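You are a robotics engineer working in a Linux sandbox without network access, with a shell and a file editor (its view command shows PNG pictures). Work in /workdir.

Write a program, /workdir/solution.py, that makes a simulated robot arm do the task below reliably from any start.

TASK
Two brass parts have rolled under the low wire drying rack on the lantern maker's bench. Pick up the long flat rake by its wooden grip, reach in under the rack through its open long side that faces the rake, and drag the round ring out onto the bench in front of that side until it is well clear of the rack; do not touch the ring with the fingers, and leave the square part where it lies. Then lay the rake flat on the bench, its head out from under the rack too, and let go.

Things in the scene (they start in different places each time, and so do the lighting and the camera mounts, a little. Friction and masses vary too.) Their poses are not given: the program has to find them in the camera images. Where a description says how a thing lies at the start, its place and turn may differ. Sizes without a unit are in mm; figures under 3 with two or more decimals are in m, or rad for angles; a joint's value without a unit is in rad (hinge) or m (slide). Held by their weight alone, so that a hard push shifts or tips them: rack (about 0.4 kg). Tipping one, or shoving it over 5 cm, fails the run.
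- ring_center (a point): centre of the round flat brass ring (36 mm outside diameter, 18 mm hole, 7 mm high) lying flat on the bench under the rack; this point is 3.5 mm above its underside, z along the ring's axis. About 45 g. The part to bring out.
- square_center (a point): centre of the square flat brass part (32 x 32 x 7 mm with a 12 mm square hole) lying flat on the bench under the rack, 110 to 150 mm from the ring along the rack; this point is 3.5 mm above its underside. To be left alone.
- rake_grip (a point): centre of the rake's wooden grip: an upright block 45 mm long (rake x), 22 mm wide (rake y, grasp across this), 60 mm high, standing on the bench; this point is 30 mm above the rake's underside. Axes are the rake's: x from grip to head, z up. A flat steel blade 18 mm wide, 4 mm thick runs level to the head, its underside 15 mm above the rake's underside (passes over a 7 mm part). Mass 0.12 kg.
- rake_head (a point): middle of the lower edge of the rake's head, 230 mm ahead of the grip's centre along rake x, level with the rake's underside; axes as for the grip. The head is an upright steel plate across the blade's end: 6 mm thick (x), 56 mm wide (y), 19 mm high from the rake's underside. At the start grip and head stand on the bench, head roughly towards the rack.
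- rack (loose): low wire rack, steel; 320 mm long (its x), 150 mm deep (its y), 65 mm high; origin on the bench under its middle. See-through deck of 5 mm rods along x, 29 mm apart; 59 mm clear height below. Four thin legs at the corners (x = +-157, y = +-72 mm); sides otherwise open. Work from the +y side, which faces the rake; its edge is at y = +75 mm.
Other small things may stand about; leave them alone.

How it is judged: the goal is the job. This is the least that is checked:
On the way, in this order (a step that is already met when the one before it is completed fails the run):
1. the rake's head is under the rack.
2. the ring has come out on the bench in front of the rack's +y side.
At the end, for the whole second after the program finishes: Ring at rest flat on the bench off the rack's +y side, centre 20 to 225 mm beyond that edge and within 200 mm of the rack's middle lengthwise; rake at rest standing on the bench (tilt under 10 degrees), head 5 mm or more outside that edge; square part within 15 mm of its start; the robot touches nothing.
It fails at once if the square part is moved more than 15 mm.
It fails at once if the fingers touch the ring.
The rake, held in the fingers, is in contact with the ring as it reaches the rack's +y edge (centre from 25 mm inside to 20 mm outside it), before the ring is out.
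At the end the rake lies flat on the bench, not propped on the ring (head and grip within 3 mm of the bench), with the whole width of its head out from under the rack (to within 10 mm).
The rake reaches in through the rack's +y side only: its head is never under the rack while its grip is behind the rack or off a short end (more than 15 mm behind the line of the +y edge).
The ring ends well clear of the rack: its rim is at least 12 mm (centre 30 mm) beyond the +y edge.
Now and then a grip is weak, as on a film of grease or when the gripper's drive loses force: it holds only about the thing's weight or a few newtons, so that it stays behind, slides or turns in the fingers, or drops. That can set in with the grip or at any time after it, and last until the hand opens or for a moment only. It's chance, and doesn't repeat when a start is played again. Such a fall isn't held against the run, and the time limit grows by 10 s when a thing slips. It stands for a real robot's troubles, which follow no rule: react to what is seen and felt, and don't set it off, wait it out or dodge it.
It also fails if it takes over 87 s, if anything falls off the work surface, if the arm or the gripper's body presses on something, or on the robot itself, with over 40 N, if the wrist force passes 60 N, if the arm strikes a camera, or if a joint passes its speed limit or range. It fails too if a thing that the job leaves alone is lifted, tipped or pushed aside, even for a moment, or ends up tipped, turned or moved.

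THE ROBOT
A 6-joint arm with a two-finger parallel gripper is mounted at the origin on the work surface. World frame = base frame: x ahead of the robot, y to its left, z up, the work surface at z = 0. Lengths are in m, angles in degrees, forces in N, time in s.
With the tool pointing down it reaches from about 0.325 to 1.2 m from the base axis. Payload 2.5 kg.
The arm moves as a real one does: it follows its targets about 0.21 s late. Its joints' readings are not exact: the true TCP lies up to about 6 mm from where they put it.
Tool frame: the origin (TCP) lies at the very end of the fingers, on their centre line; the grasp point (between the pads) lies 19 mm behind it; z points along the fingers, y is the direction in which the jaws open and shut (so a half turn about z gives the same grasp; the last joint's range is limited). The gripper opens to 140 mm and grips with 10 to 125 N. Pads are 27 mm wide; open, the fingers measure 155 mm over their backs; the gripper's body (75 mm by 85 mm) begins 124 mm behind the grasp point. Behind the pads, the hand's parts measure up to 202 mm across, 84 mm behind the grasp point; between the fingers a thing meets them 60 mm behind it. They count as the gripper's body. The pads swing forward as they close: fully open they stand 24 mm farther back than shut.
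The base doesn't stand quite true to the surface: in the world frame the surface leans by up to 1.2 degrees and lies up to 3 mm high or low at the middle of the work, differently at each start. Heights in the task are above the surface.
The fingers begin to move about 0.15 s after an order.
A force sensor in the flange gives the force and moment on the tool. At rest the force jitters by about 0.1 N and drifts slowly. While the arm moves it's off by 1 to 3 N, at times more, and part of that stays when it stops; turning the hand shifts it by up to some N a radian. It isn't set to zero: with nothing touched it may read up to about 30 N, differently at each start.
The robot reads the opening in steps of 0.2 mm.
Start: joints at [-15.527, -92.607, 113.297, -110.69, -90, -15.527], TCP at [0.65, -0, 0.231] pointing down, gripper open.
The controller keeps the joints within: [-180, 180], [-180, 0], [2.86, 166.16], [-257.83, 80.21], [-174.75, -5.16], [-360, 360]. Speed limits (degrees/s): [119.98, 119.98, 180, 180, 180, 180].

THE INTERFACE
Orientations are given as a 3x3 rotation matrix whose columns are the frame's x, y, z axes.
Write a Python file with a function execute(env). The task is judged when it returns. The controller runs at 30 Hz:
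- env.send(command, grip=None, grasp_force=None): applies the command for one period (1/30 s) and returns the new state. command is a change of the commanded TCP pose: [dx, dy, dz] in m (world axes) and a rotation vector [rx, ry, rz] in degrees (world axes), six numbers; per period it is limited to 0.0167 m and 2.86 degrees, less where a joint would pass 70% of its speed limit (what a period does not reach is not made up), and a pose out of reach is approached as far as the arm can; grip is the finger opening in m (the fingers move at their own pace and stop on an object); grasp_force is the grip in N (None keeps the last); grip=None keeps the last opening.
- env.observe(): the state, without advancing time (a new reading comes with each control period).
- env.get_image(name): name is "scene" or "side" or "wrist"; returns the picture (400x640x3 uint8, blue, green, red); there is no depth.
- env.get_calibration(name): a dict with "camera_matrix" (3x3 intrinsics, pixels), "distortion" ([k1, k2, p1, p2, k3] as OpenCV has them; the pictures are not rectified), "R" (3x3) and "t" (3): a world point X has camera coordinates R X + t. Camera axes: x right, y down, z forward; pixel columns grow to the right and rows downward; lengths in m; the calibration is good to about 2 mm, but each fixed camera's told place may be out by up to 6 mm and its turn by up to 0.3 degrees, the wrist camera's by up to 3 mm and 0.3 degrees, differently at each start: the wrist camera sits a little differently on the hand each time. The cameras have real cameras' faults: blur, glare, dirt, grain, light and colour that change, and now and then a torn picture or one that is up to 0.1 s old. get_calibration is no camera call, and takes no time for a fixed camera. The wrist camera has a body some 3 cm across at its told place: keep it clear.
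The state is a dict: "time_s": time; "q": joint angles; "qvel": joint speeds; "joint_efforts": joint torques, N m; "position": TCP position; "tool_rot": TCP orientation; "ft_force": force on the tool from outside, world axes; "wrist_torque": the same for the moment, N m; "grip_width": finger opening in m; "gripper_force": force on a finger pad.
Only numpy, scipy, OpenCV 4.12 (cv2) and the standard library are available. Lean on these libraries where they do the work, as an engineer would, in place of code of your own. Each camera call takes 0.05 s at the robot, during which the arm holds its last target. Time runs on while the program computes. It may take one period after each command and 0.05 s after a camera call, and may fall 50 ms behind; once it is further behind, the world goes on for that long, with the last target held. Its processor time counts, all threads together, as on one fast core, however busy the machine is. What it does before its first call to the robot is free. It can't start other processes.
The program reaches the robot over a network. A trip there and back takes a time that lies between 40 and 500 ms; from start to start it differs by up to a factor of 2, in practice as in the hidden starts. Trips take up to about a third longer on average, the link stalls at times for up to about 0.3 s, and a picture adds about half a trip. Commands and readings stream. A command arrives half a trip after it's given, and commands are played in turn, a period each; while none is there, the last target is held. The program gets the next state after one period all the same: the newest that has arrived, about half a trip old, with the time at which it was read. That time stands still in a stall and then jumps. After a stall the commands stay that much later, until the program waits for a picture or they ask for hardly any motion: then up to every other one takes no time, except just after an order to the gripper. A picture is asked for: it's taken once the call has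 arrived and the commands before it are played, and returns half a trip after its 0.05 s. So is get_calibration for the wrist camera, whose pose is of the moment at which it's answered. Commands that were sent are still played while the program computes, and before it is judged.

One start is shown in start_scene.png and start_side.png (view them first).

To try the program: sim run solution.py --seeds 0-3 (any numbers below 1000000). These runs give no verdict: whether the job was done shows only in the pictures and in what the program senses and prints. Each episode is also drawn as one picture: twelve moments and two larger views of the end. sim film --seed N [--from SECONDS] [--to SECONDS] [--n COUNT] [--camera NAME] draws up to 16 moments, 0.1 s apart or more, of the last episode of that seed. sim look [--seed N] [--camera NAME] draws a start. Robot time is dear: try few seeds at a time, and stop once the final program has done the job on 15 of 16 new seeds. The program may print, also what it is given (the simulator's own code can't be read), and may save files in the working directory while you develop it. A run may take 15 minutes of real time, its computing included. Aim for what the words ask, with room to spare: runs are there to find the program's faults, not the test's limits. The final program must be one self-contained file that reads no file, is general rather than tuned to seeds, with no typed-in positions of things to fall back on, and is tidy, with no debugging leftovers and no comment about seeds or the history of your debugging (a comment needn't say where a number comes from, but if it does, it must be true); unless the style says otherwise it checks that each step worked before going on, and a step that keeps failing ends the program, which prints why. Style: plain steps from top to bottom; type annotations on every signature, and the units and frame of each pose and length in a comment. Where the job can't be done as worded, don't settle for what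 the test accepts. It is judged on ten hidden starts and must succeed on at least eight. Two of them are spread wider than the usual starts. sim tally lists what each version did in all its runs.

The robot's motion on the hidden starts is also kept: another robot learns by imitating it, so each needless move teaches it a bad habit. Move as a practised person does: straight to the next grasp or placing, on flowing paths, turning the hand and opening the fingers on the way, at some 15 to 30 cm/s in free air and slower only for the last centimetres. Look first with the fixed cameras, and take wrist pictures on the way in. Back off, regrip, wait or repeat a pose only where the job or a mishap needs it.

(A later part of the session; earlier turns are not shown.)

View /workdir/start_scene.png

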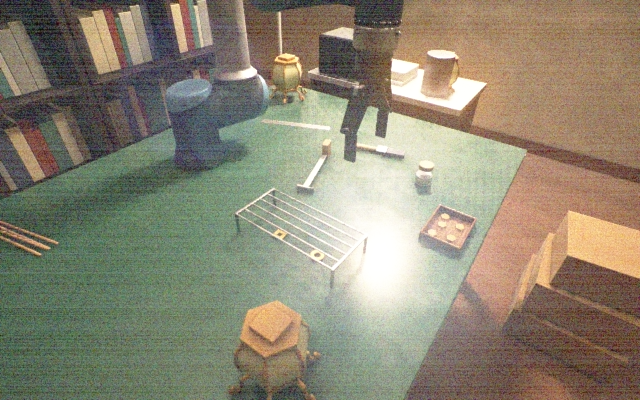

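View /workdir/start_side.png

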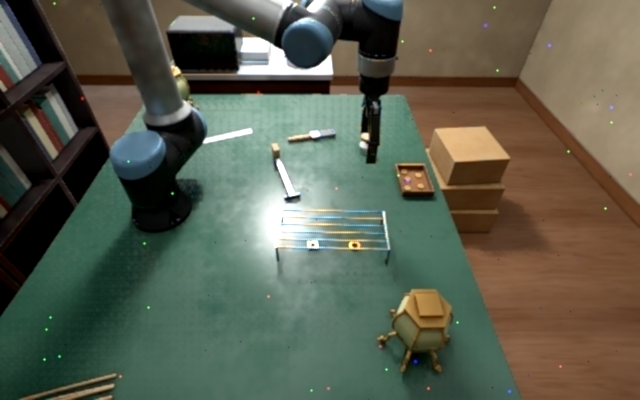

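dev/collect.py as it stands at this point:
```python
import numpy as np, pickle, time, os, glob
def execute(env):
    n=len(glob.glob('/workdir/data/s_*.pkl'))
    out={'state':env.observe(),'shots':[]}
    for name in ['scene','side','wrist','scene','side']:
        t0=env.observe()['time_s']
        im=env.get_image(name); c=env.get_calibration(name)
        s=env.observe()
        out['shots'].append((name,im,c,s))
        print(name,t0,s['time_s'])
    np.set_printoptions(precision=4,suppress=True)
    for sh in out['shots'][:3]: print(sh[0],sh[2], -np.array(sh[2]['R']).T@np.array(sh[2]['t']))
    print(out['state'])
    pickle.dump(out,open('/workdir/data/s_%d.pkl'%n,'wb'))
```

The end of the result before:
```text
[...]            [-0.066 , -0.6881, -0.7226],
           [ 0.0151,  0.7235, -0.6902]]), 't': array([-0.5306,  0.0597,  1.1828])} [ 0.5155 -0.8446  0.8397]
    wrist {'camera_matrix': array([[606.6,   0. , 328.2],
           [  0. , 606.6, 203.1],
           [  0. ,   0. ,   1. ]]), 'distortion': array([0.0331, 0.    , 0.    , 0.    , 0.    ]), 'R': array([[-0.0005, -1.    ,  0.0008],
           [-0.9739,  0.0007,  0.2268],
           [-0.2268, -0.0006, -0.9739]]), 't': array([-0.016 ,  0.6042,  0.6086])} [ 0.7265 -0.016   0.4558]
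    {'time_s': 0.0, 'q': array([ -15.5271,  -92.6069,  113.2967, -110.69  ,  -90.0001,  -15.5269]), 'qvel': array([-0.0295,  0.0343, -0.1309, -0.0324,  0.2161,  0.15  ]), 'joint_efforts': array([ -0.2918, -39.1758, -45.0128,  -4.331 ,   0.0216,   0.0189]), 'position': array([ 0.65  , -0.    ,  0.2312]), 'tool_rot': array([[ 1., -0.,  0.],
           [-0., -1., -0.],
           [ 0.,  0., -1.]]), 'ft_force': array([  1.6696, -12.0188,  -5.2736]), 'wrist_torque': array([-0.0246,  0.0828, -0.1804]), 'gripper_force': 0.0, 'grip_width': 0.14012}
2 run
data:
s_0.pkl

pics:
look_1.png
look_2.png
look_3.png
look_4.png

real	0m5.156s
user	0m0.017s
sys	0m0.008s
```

```bash
cd /workdir; rm data/*; cat > dev/collect.py <<'E'
import numpy as np, pickle
def execute(env):
    out={'state':env.observe(),'shots':{}}
    for name in ['scene','side','wrist']:
        out['shots'][name]=(env.get_image(name),env.get_calibration(name))
    key='%05d'%(abs(out['shots']['scene'][1]['t'][0])*1e7%1e5)
    print(key)
    pickle.dump(out,open('/workdir/data/s_%s.pkl'%key,'wb'))
E
sim run dev/collect.py --seeds 0-19 > dev/collect.log; head -8 dev/collect.log; python3 - <<'E'
import re,os,pickle,cv2,numpy as np
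t=open('dev/collect.log').read()
for s,k in re.findall(r'seed (\d+):.*?printed:\s+(\d+)',t,re.S): os.rename(f'data/s_{k}.pkl',f'data/start{s}.pkl')
for g in range(5):
    rows=[]
    for s in range(g*4,g*4+4):
        d=pickle.load(open(f'data/start{s}.pkl','rb'))
        rows.append(np.hstack([d['shots'][n][0] for n in ['scene','side','wrist']]))
    cv2.imwrite(f'pics/m{g}.png',np.vstack(rows))
E
grep ran dev/collect.log
```

```text
seed 0: ran (3.78 s)
  peaks (forces smoothed over 0.04 s; joint_speed as a share of its limit): {'wrist_N': 0.03, 'joint_speed': 0.0}
  printed:
    34031
seed 1: ran (3.34 s)
  peaks (forces smoothed over 0.04 s; joint_speed as a share of its limit): {'wrist_N': 0.03, 'joint_speed': 0.0}
  printed:
    96298
seed 0: ran (3.78 s)
seed 1: ran (3.34 s)
seed 2: ran (3.94 s)
seed 3: ran (3.71 s)
seed 4: ran (3.07 s)
seed 5: ran (3.33 s)
seed 6: ran (3.18 s)
seed 7: ran (2.74 s)
seed 8: ran (3.79 s)
seed 9: ran (3.28 s)
seed 10: ran (3.59 s)
seed 11: ran (3.68 s)
seed 12: ran (3.14 s)
seed 13: ran (2.81 s)
seed 14: ran (2.83 s)
seed 15: ran (2.91 s)
seed 16: ran (3.04 s)
seed 17: ran (3.69 s)
seed 18: ran (3.61 s)
seed 19: ran (3.93 s)
```

View /workdir/pics/m0.png

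View /workdir/pics/m1.png

View /workdir/pics/m2.png

View /workdir/pics/m3.png

View /workdir/pics/m4.png

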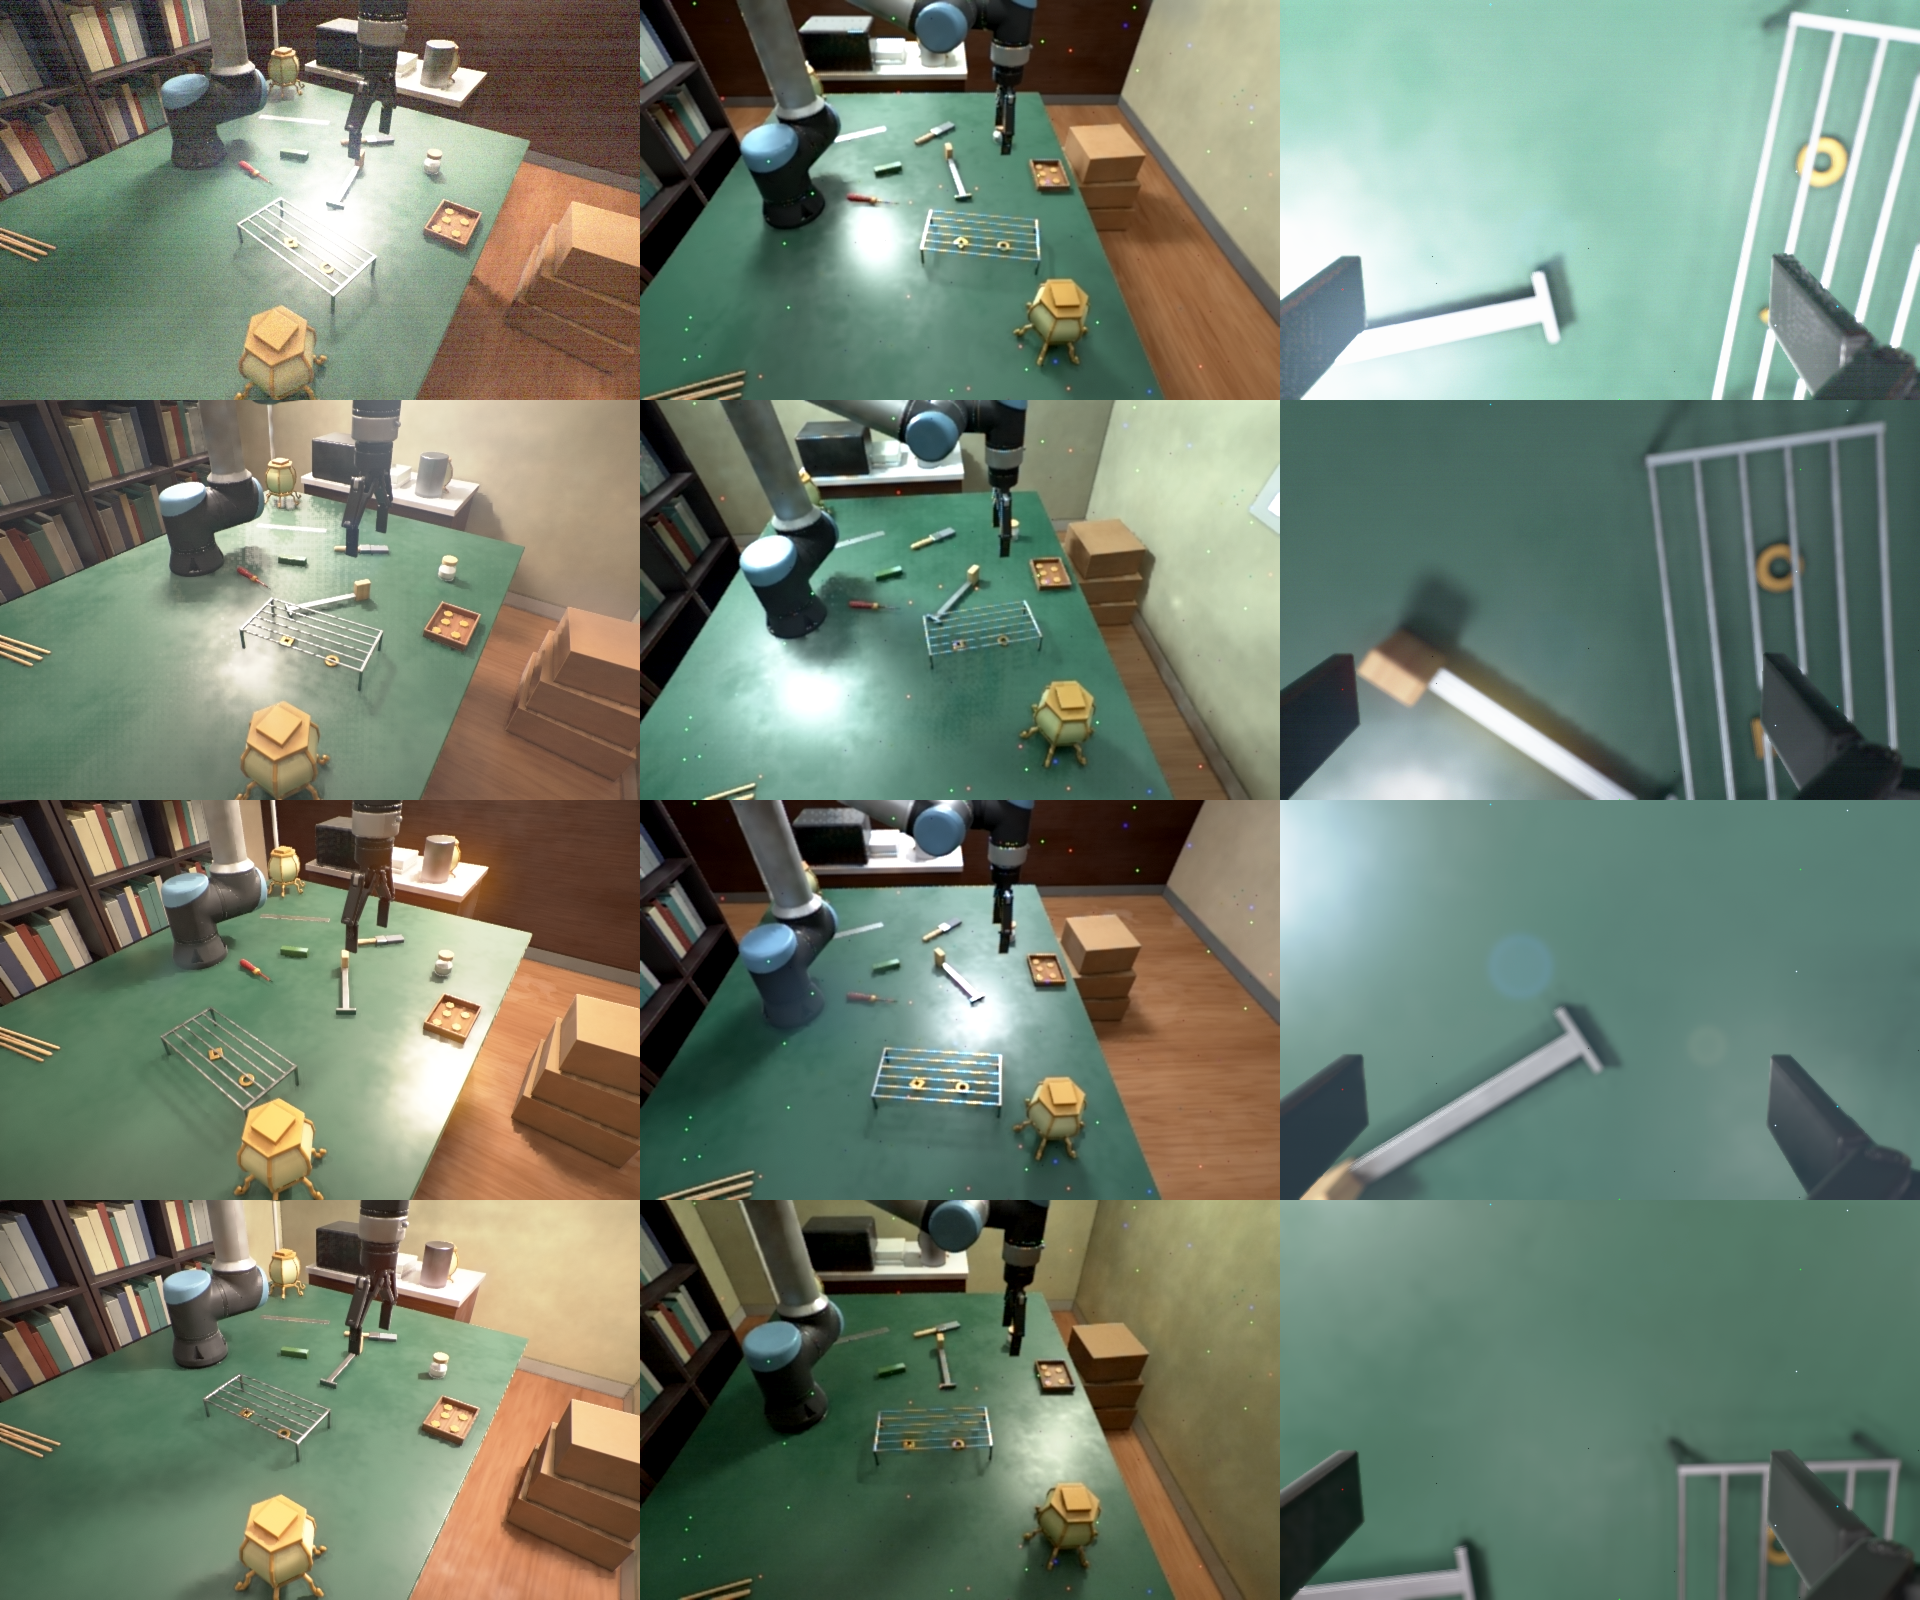

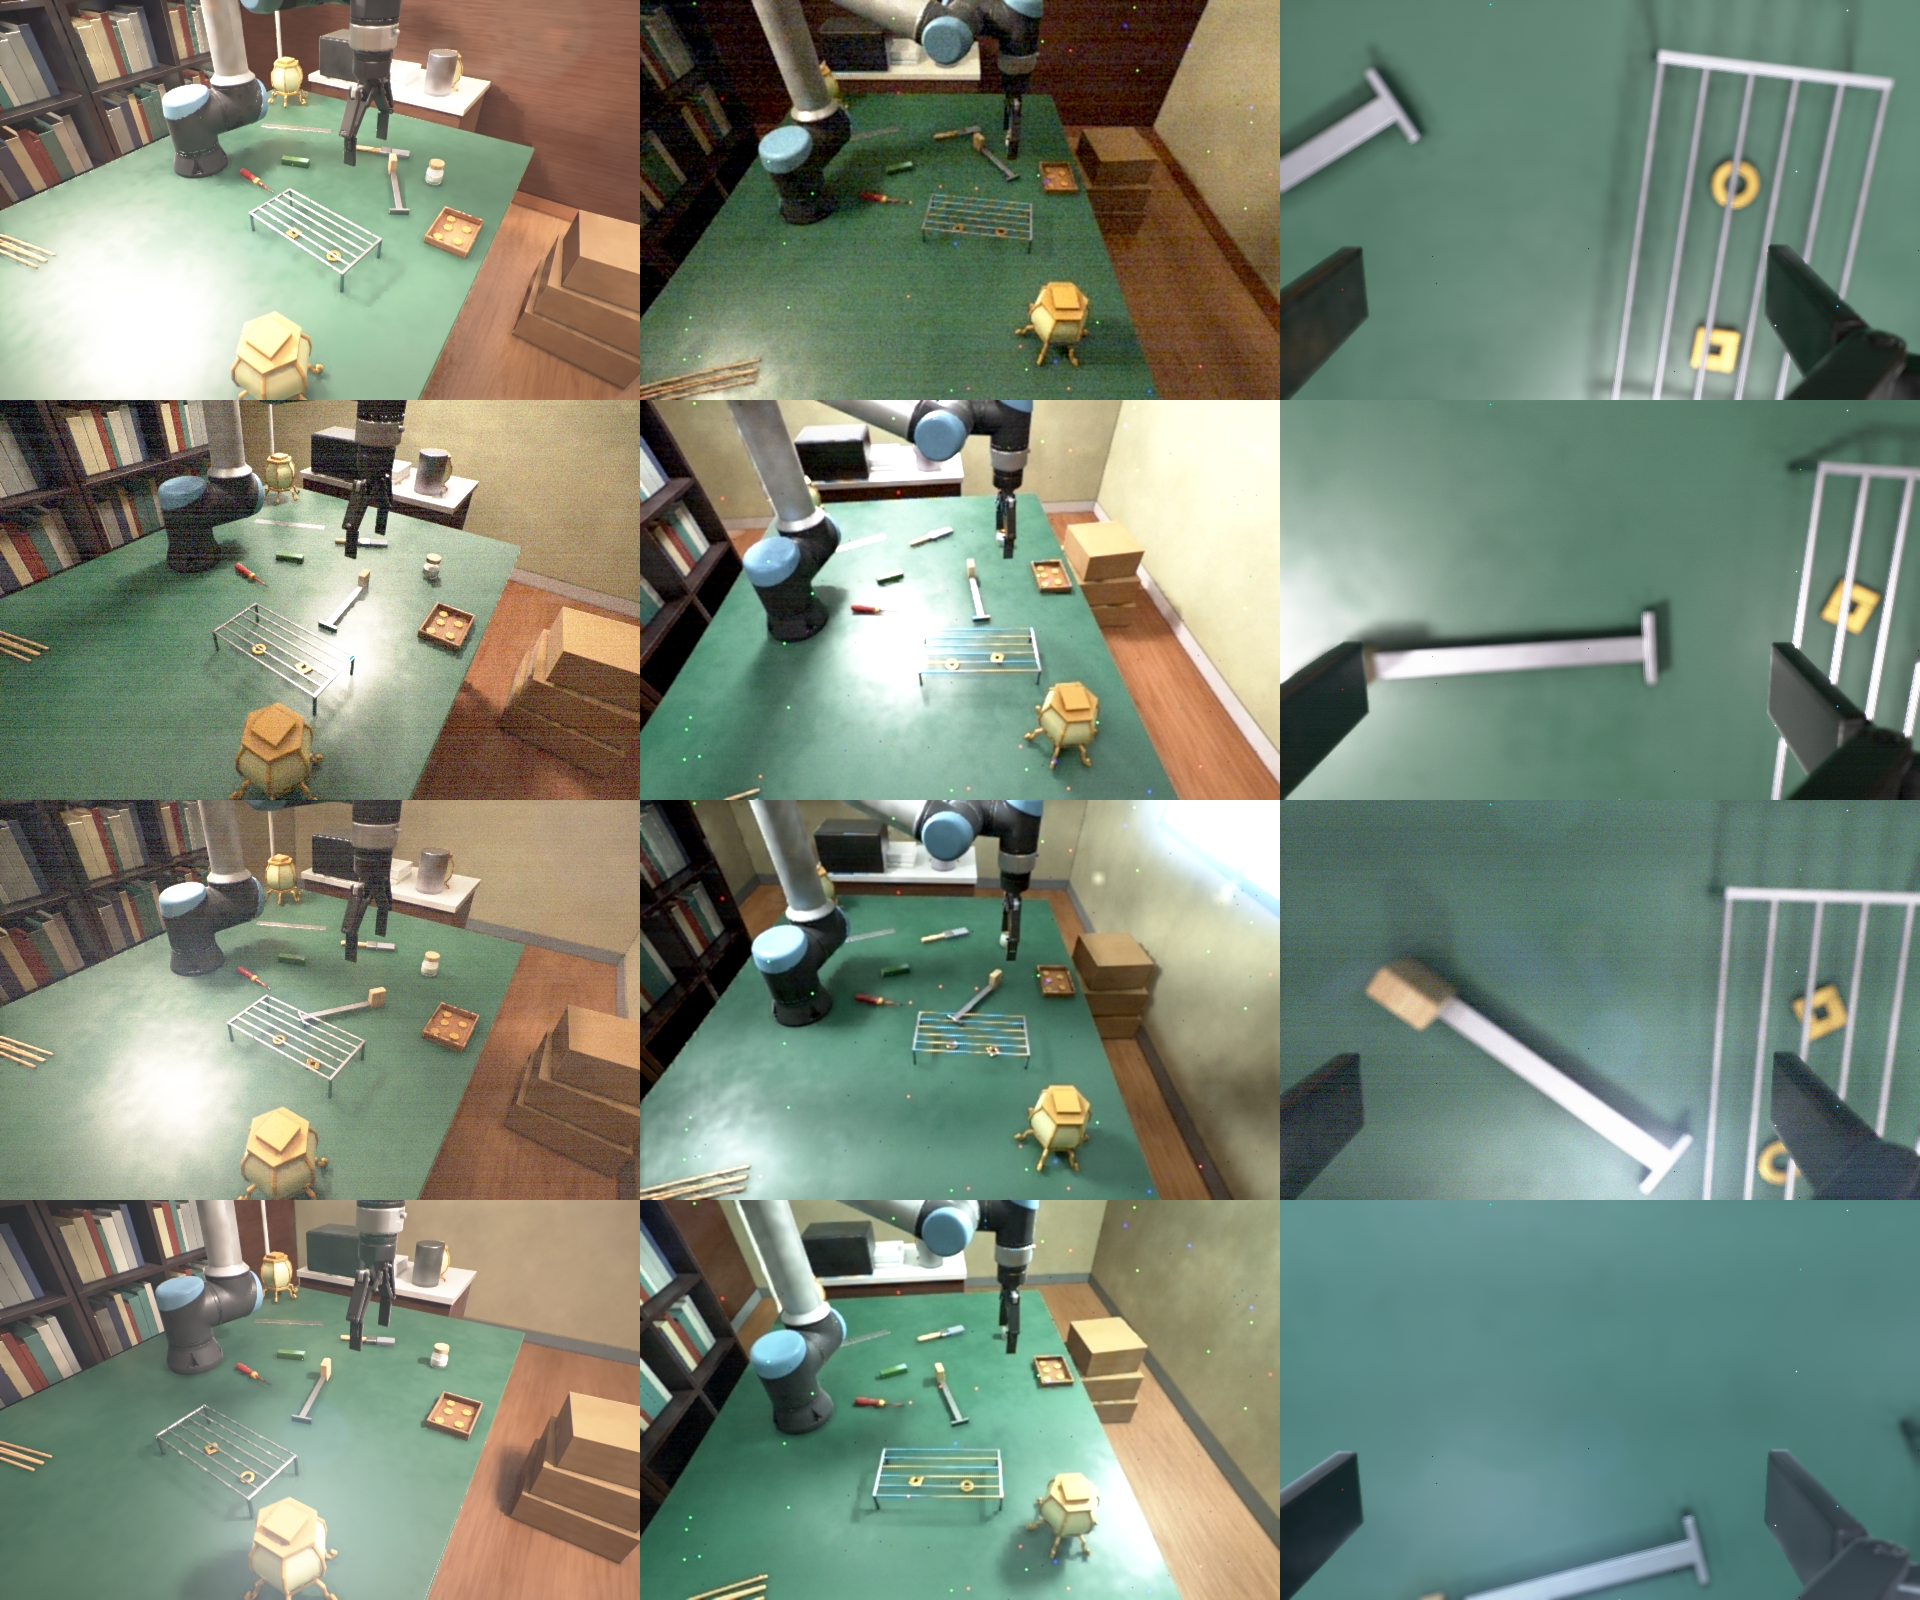

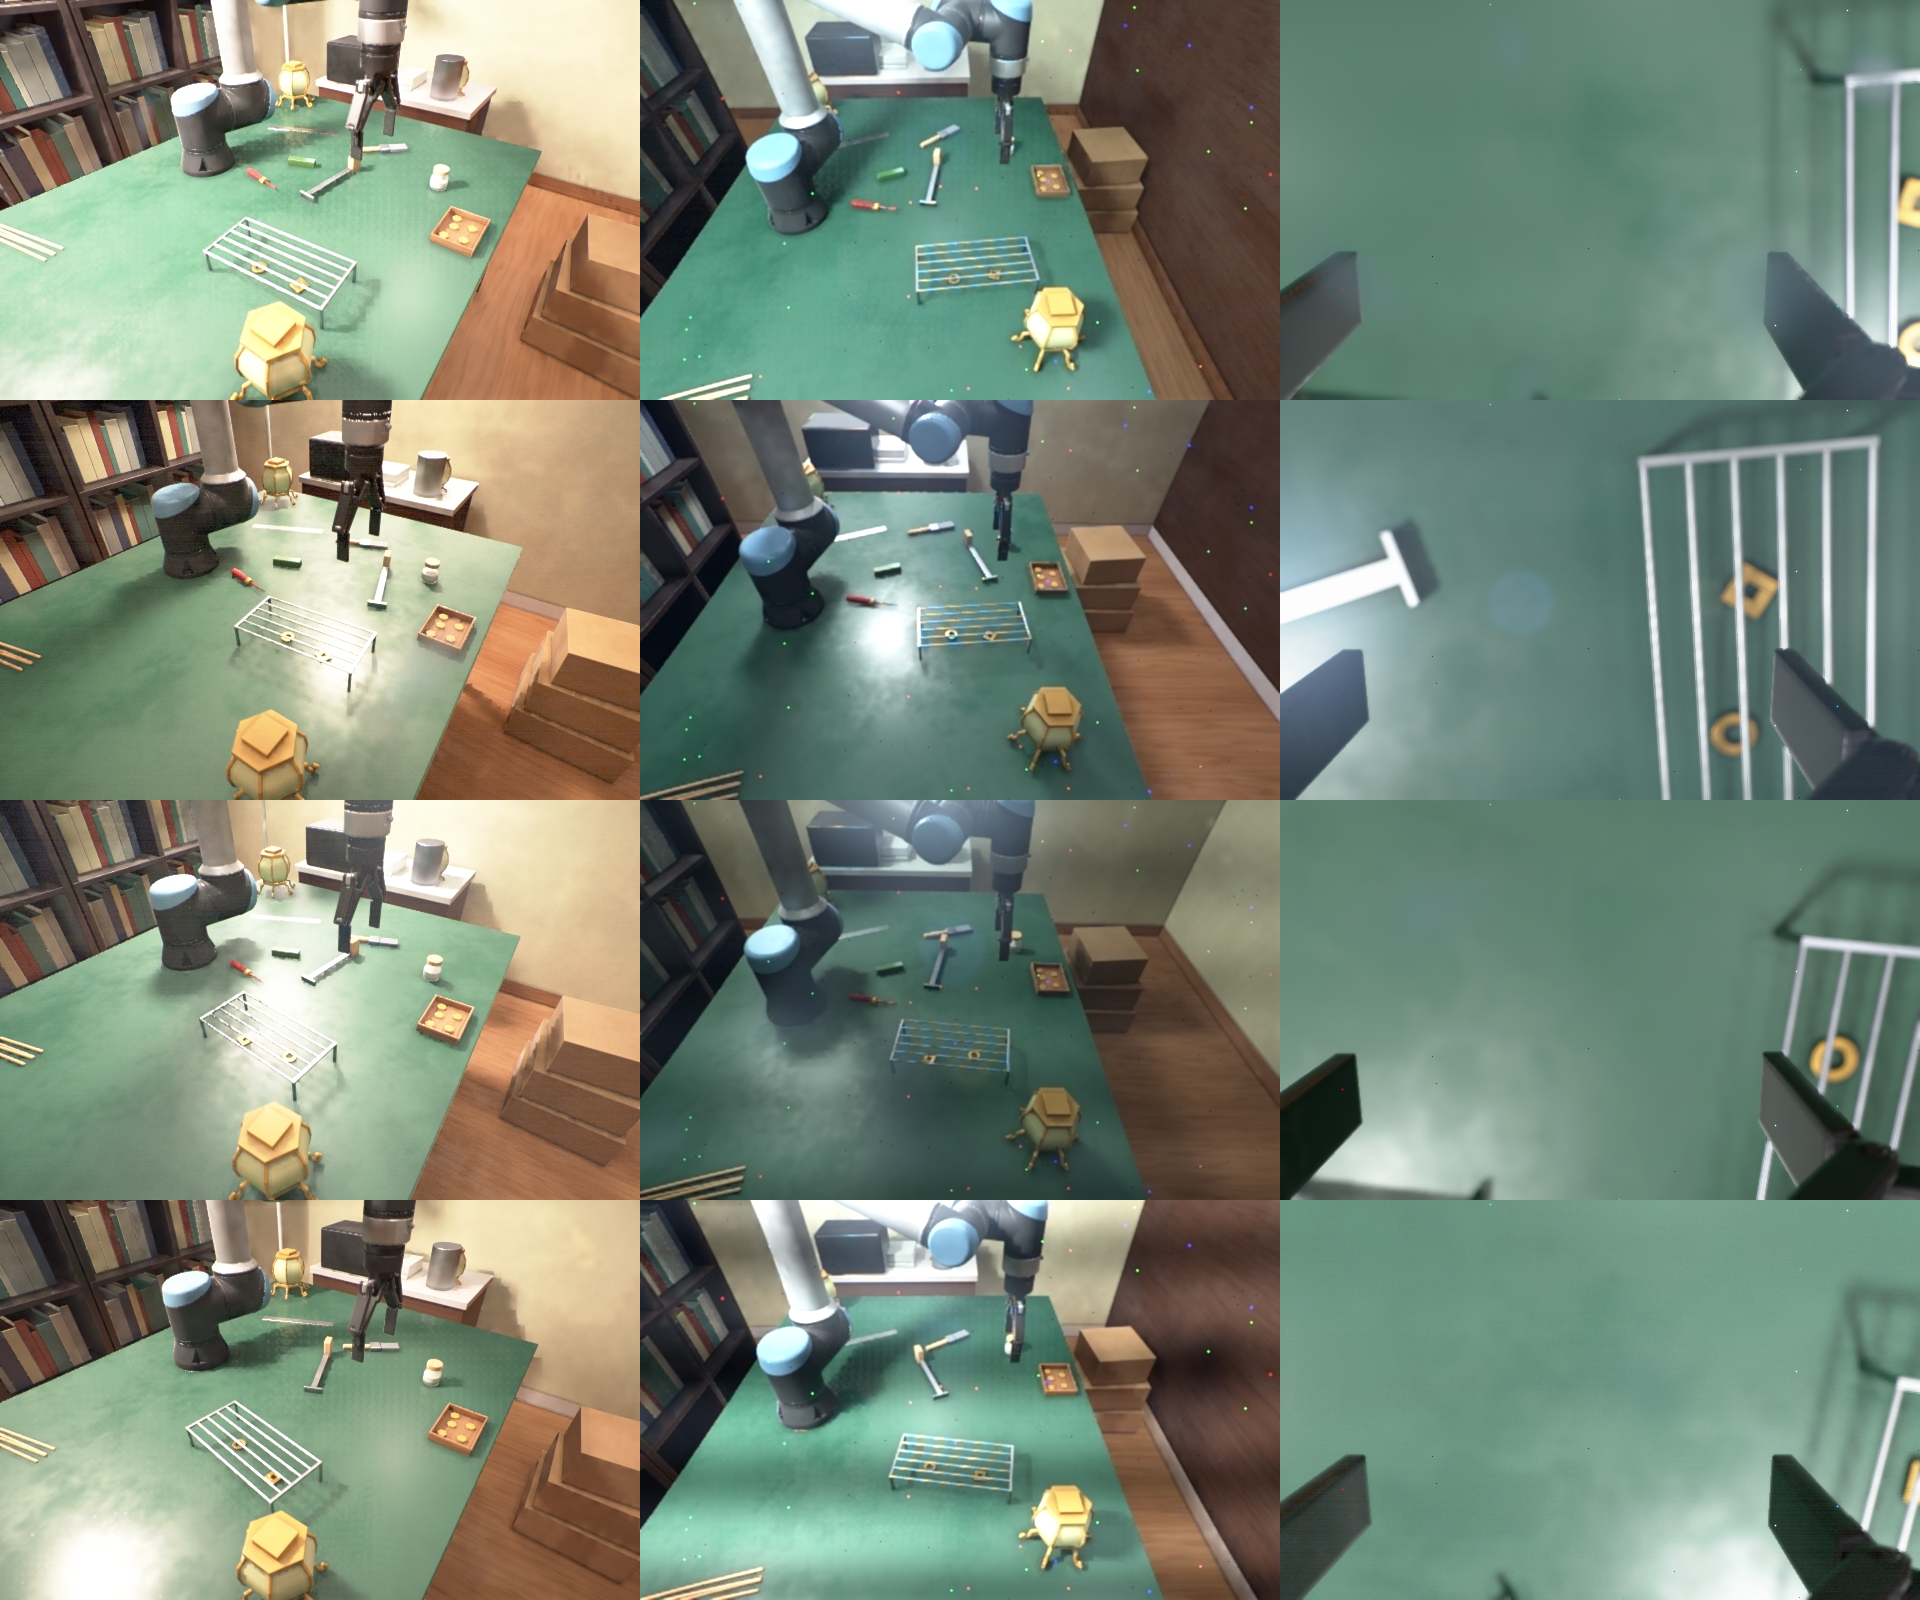

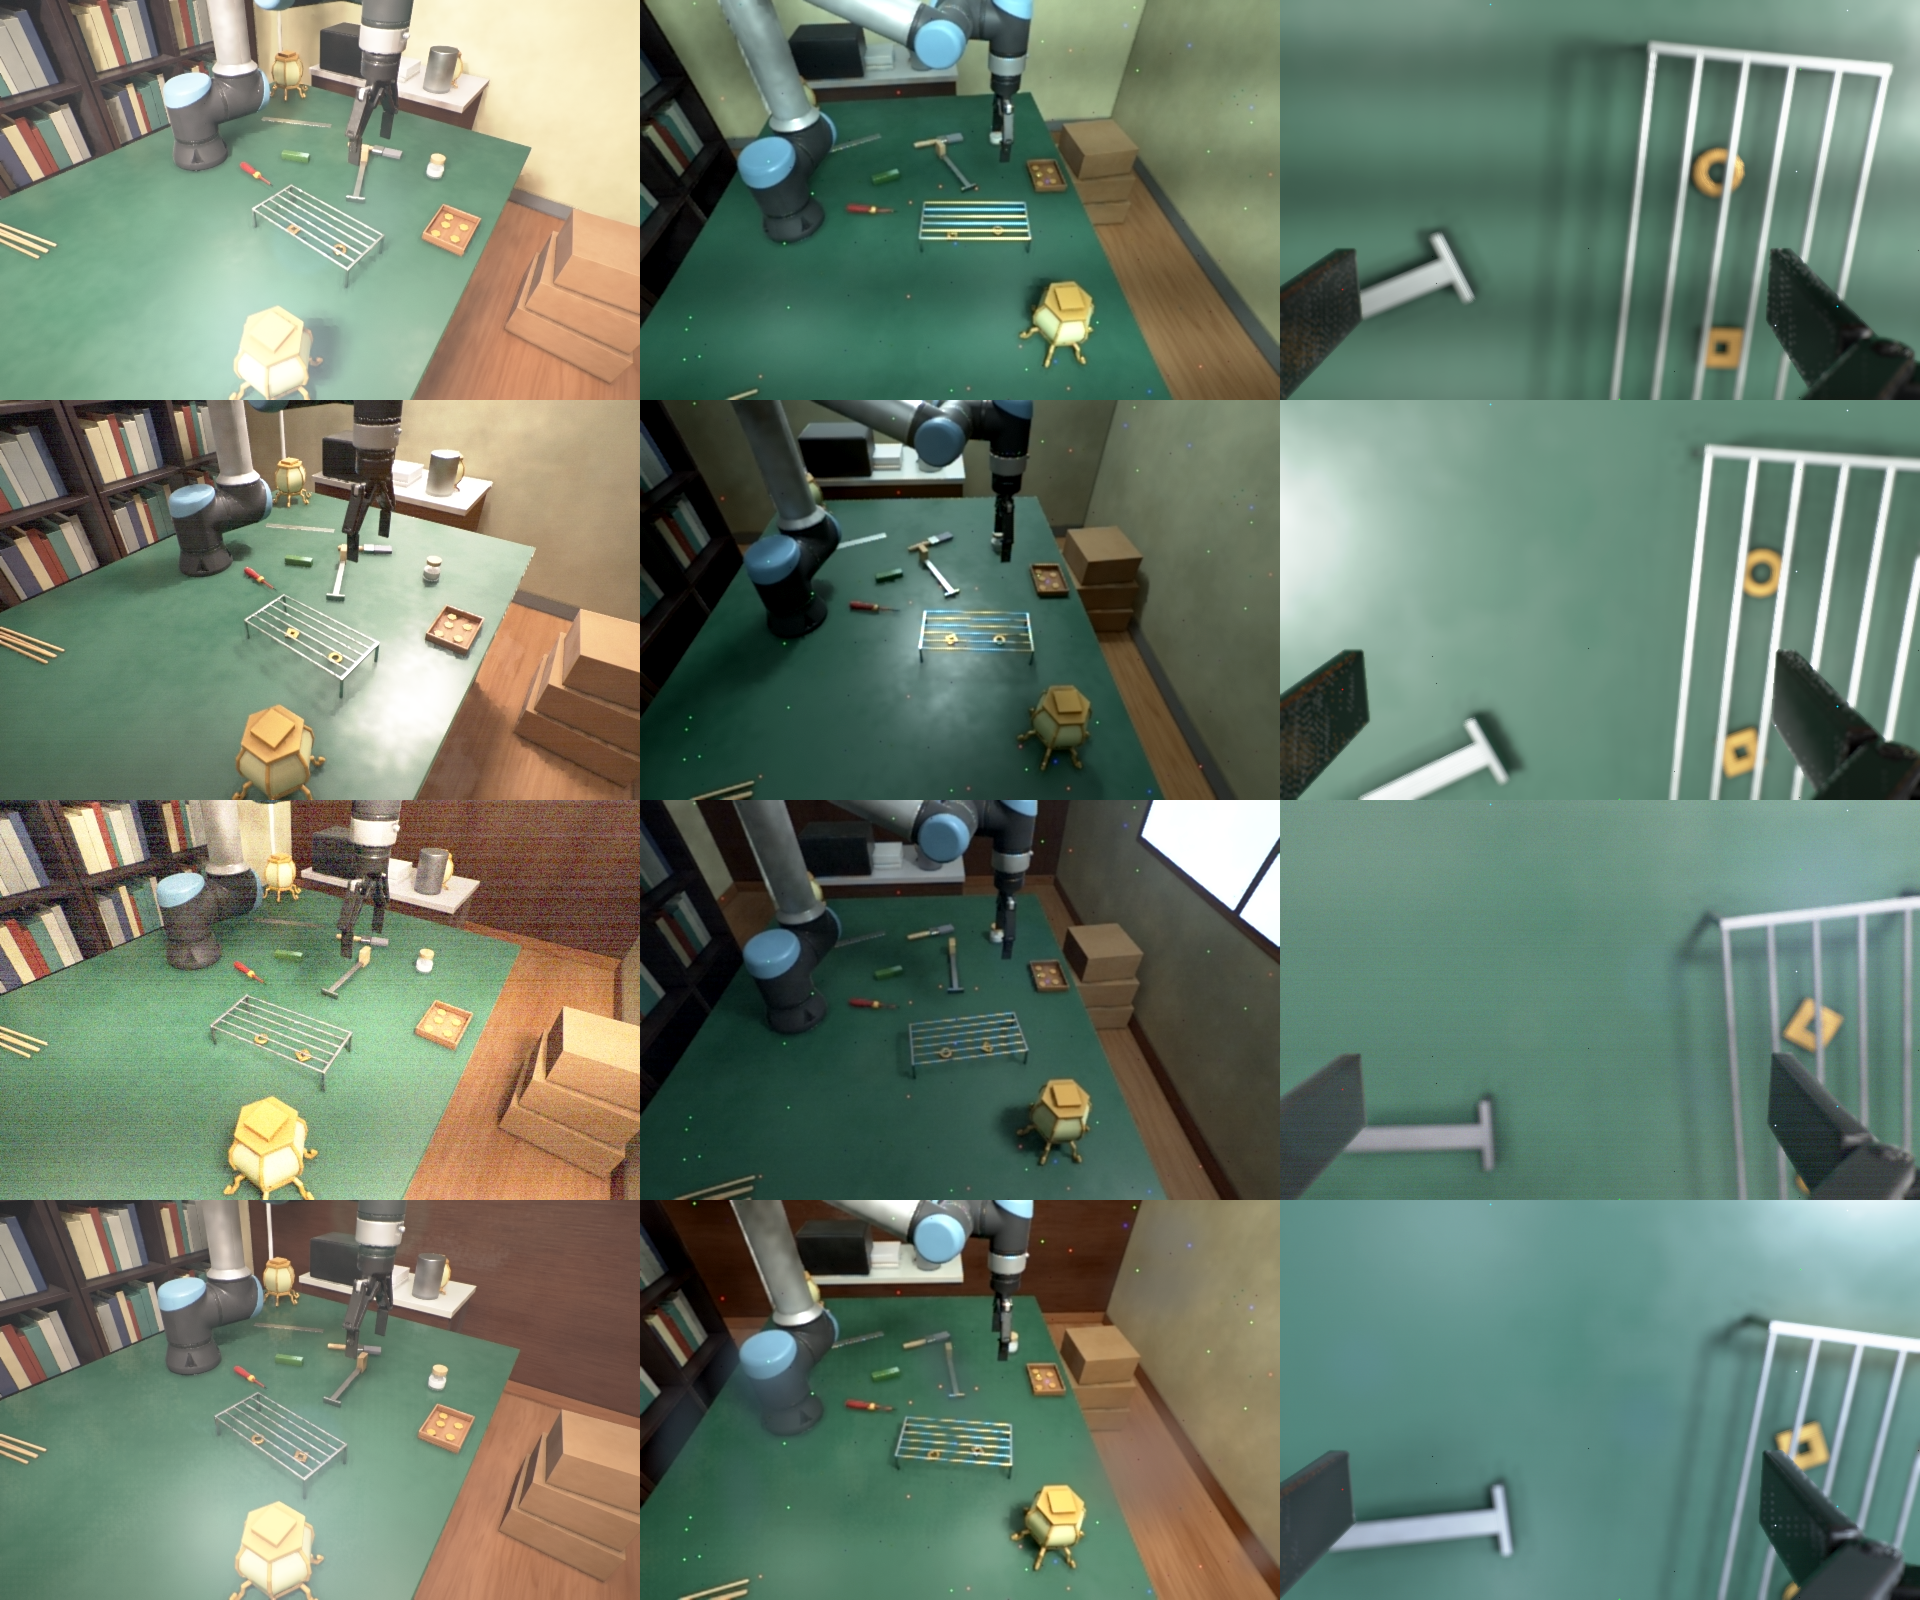

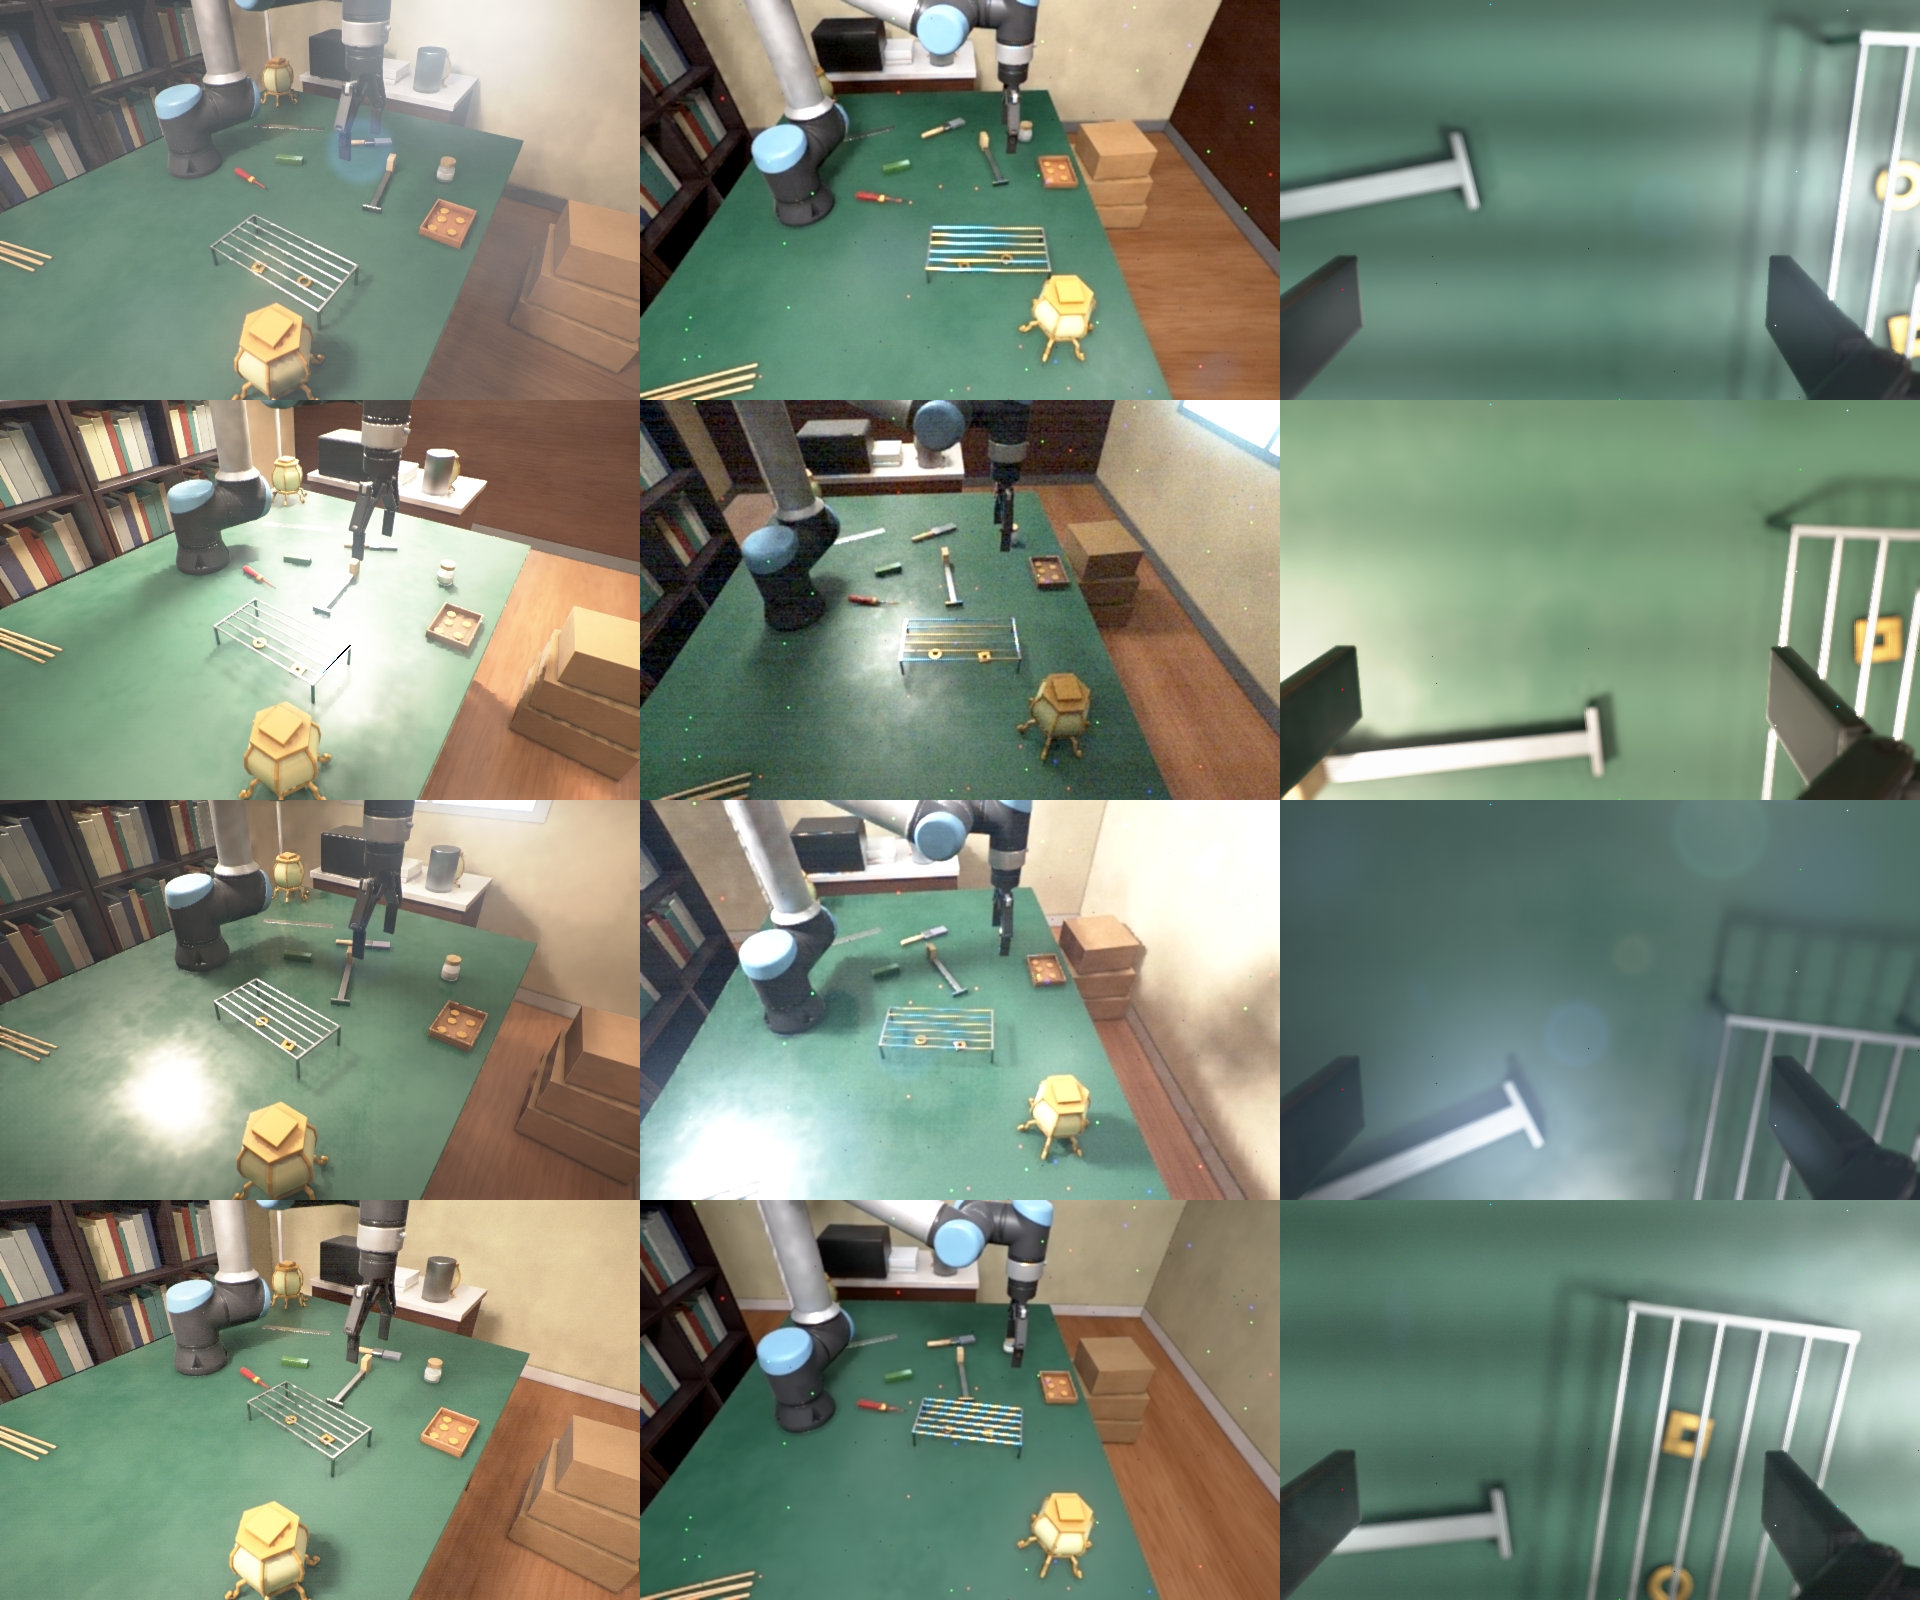

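```bash
cd /workdir; cat > dev/rect.py <<'E'
import pickle,cv2,numpy as np
def rect(im,c,z,x0=0.2,y1=0.45,w=350,h=470,s=0.002):
    xs,ys=np.meshgrid(x0+s*np.arange(w),y1-s*np.arange(h))
    P=np.stack([xs,ys,np.full_like(xs,z)],-1).reshape(-1,3)
    uv=cv2.projectPoints(P,cv2.Rodrigues(c['R'])[0],c['t'],c['camera_matrix'],c['distortion'])[0].reshape(h,w,2).astype(np.float32)
    return cv2.remap(im,uv,None,cv2.INTER_CUBIC)
rows=[]
for ss in [(0,4,5),(12,15,17),(10,14,19)]:
    rows.append(np.hstack([rect(*pickle.load(open(f'data/start{s}.pkl','rb'))['shots'][n],0.005) for s in ss for n in ['scene','side']]))
cv2.imwrite('pics/r.png',np.vstack(rows))
E
python3 dev/rect.py
```

View /workdir/pics/r.png

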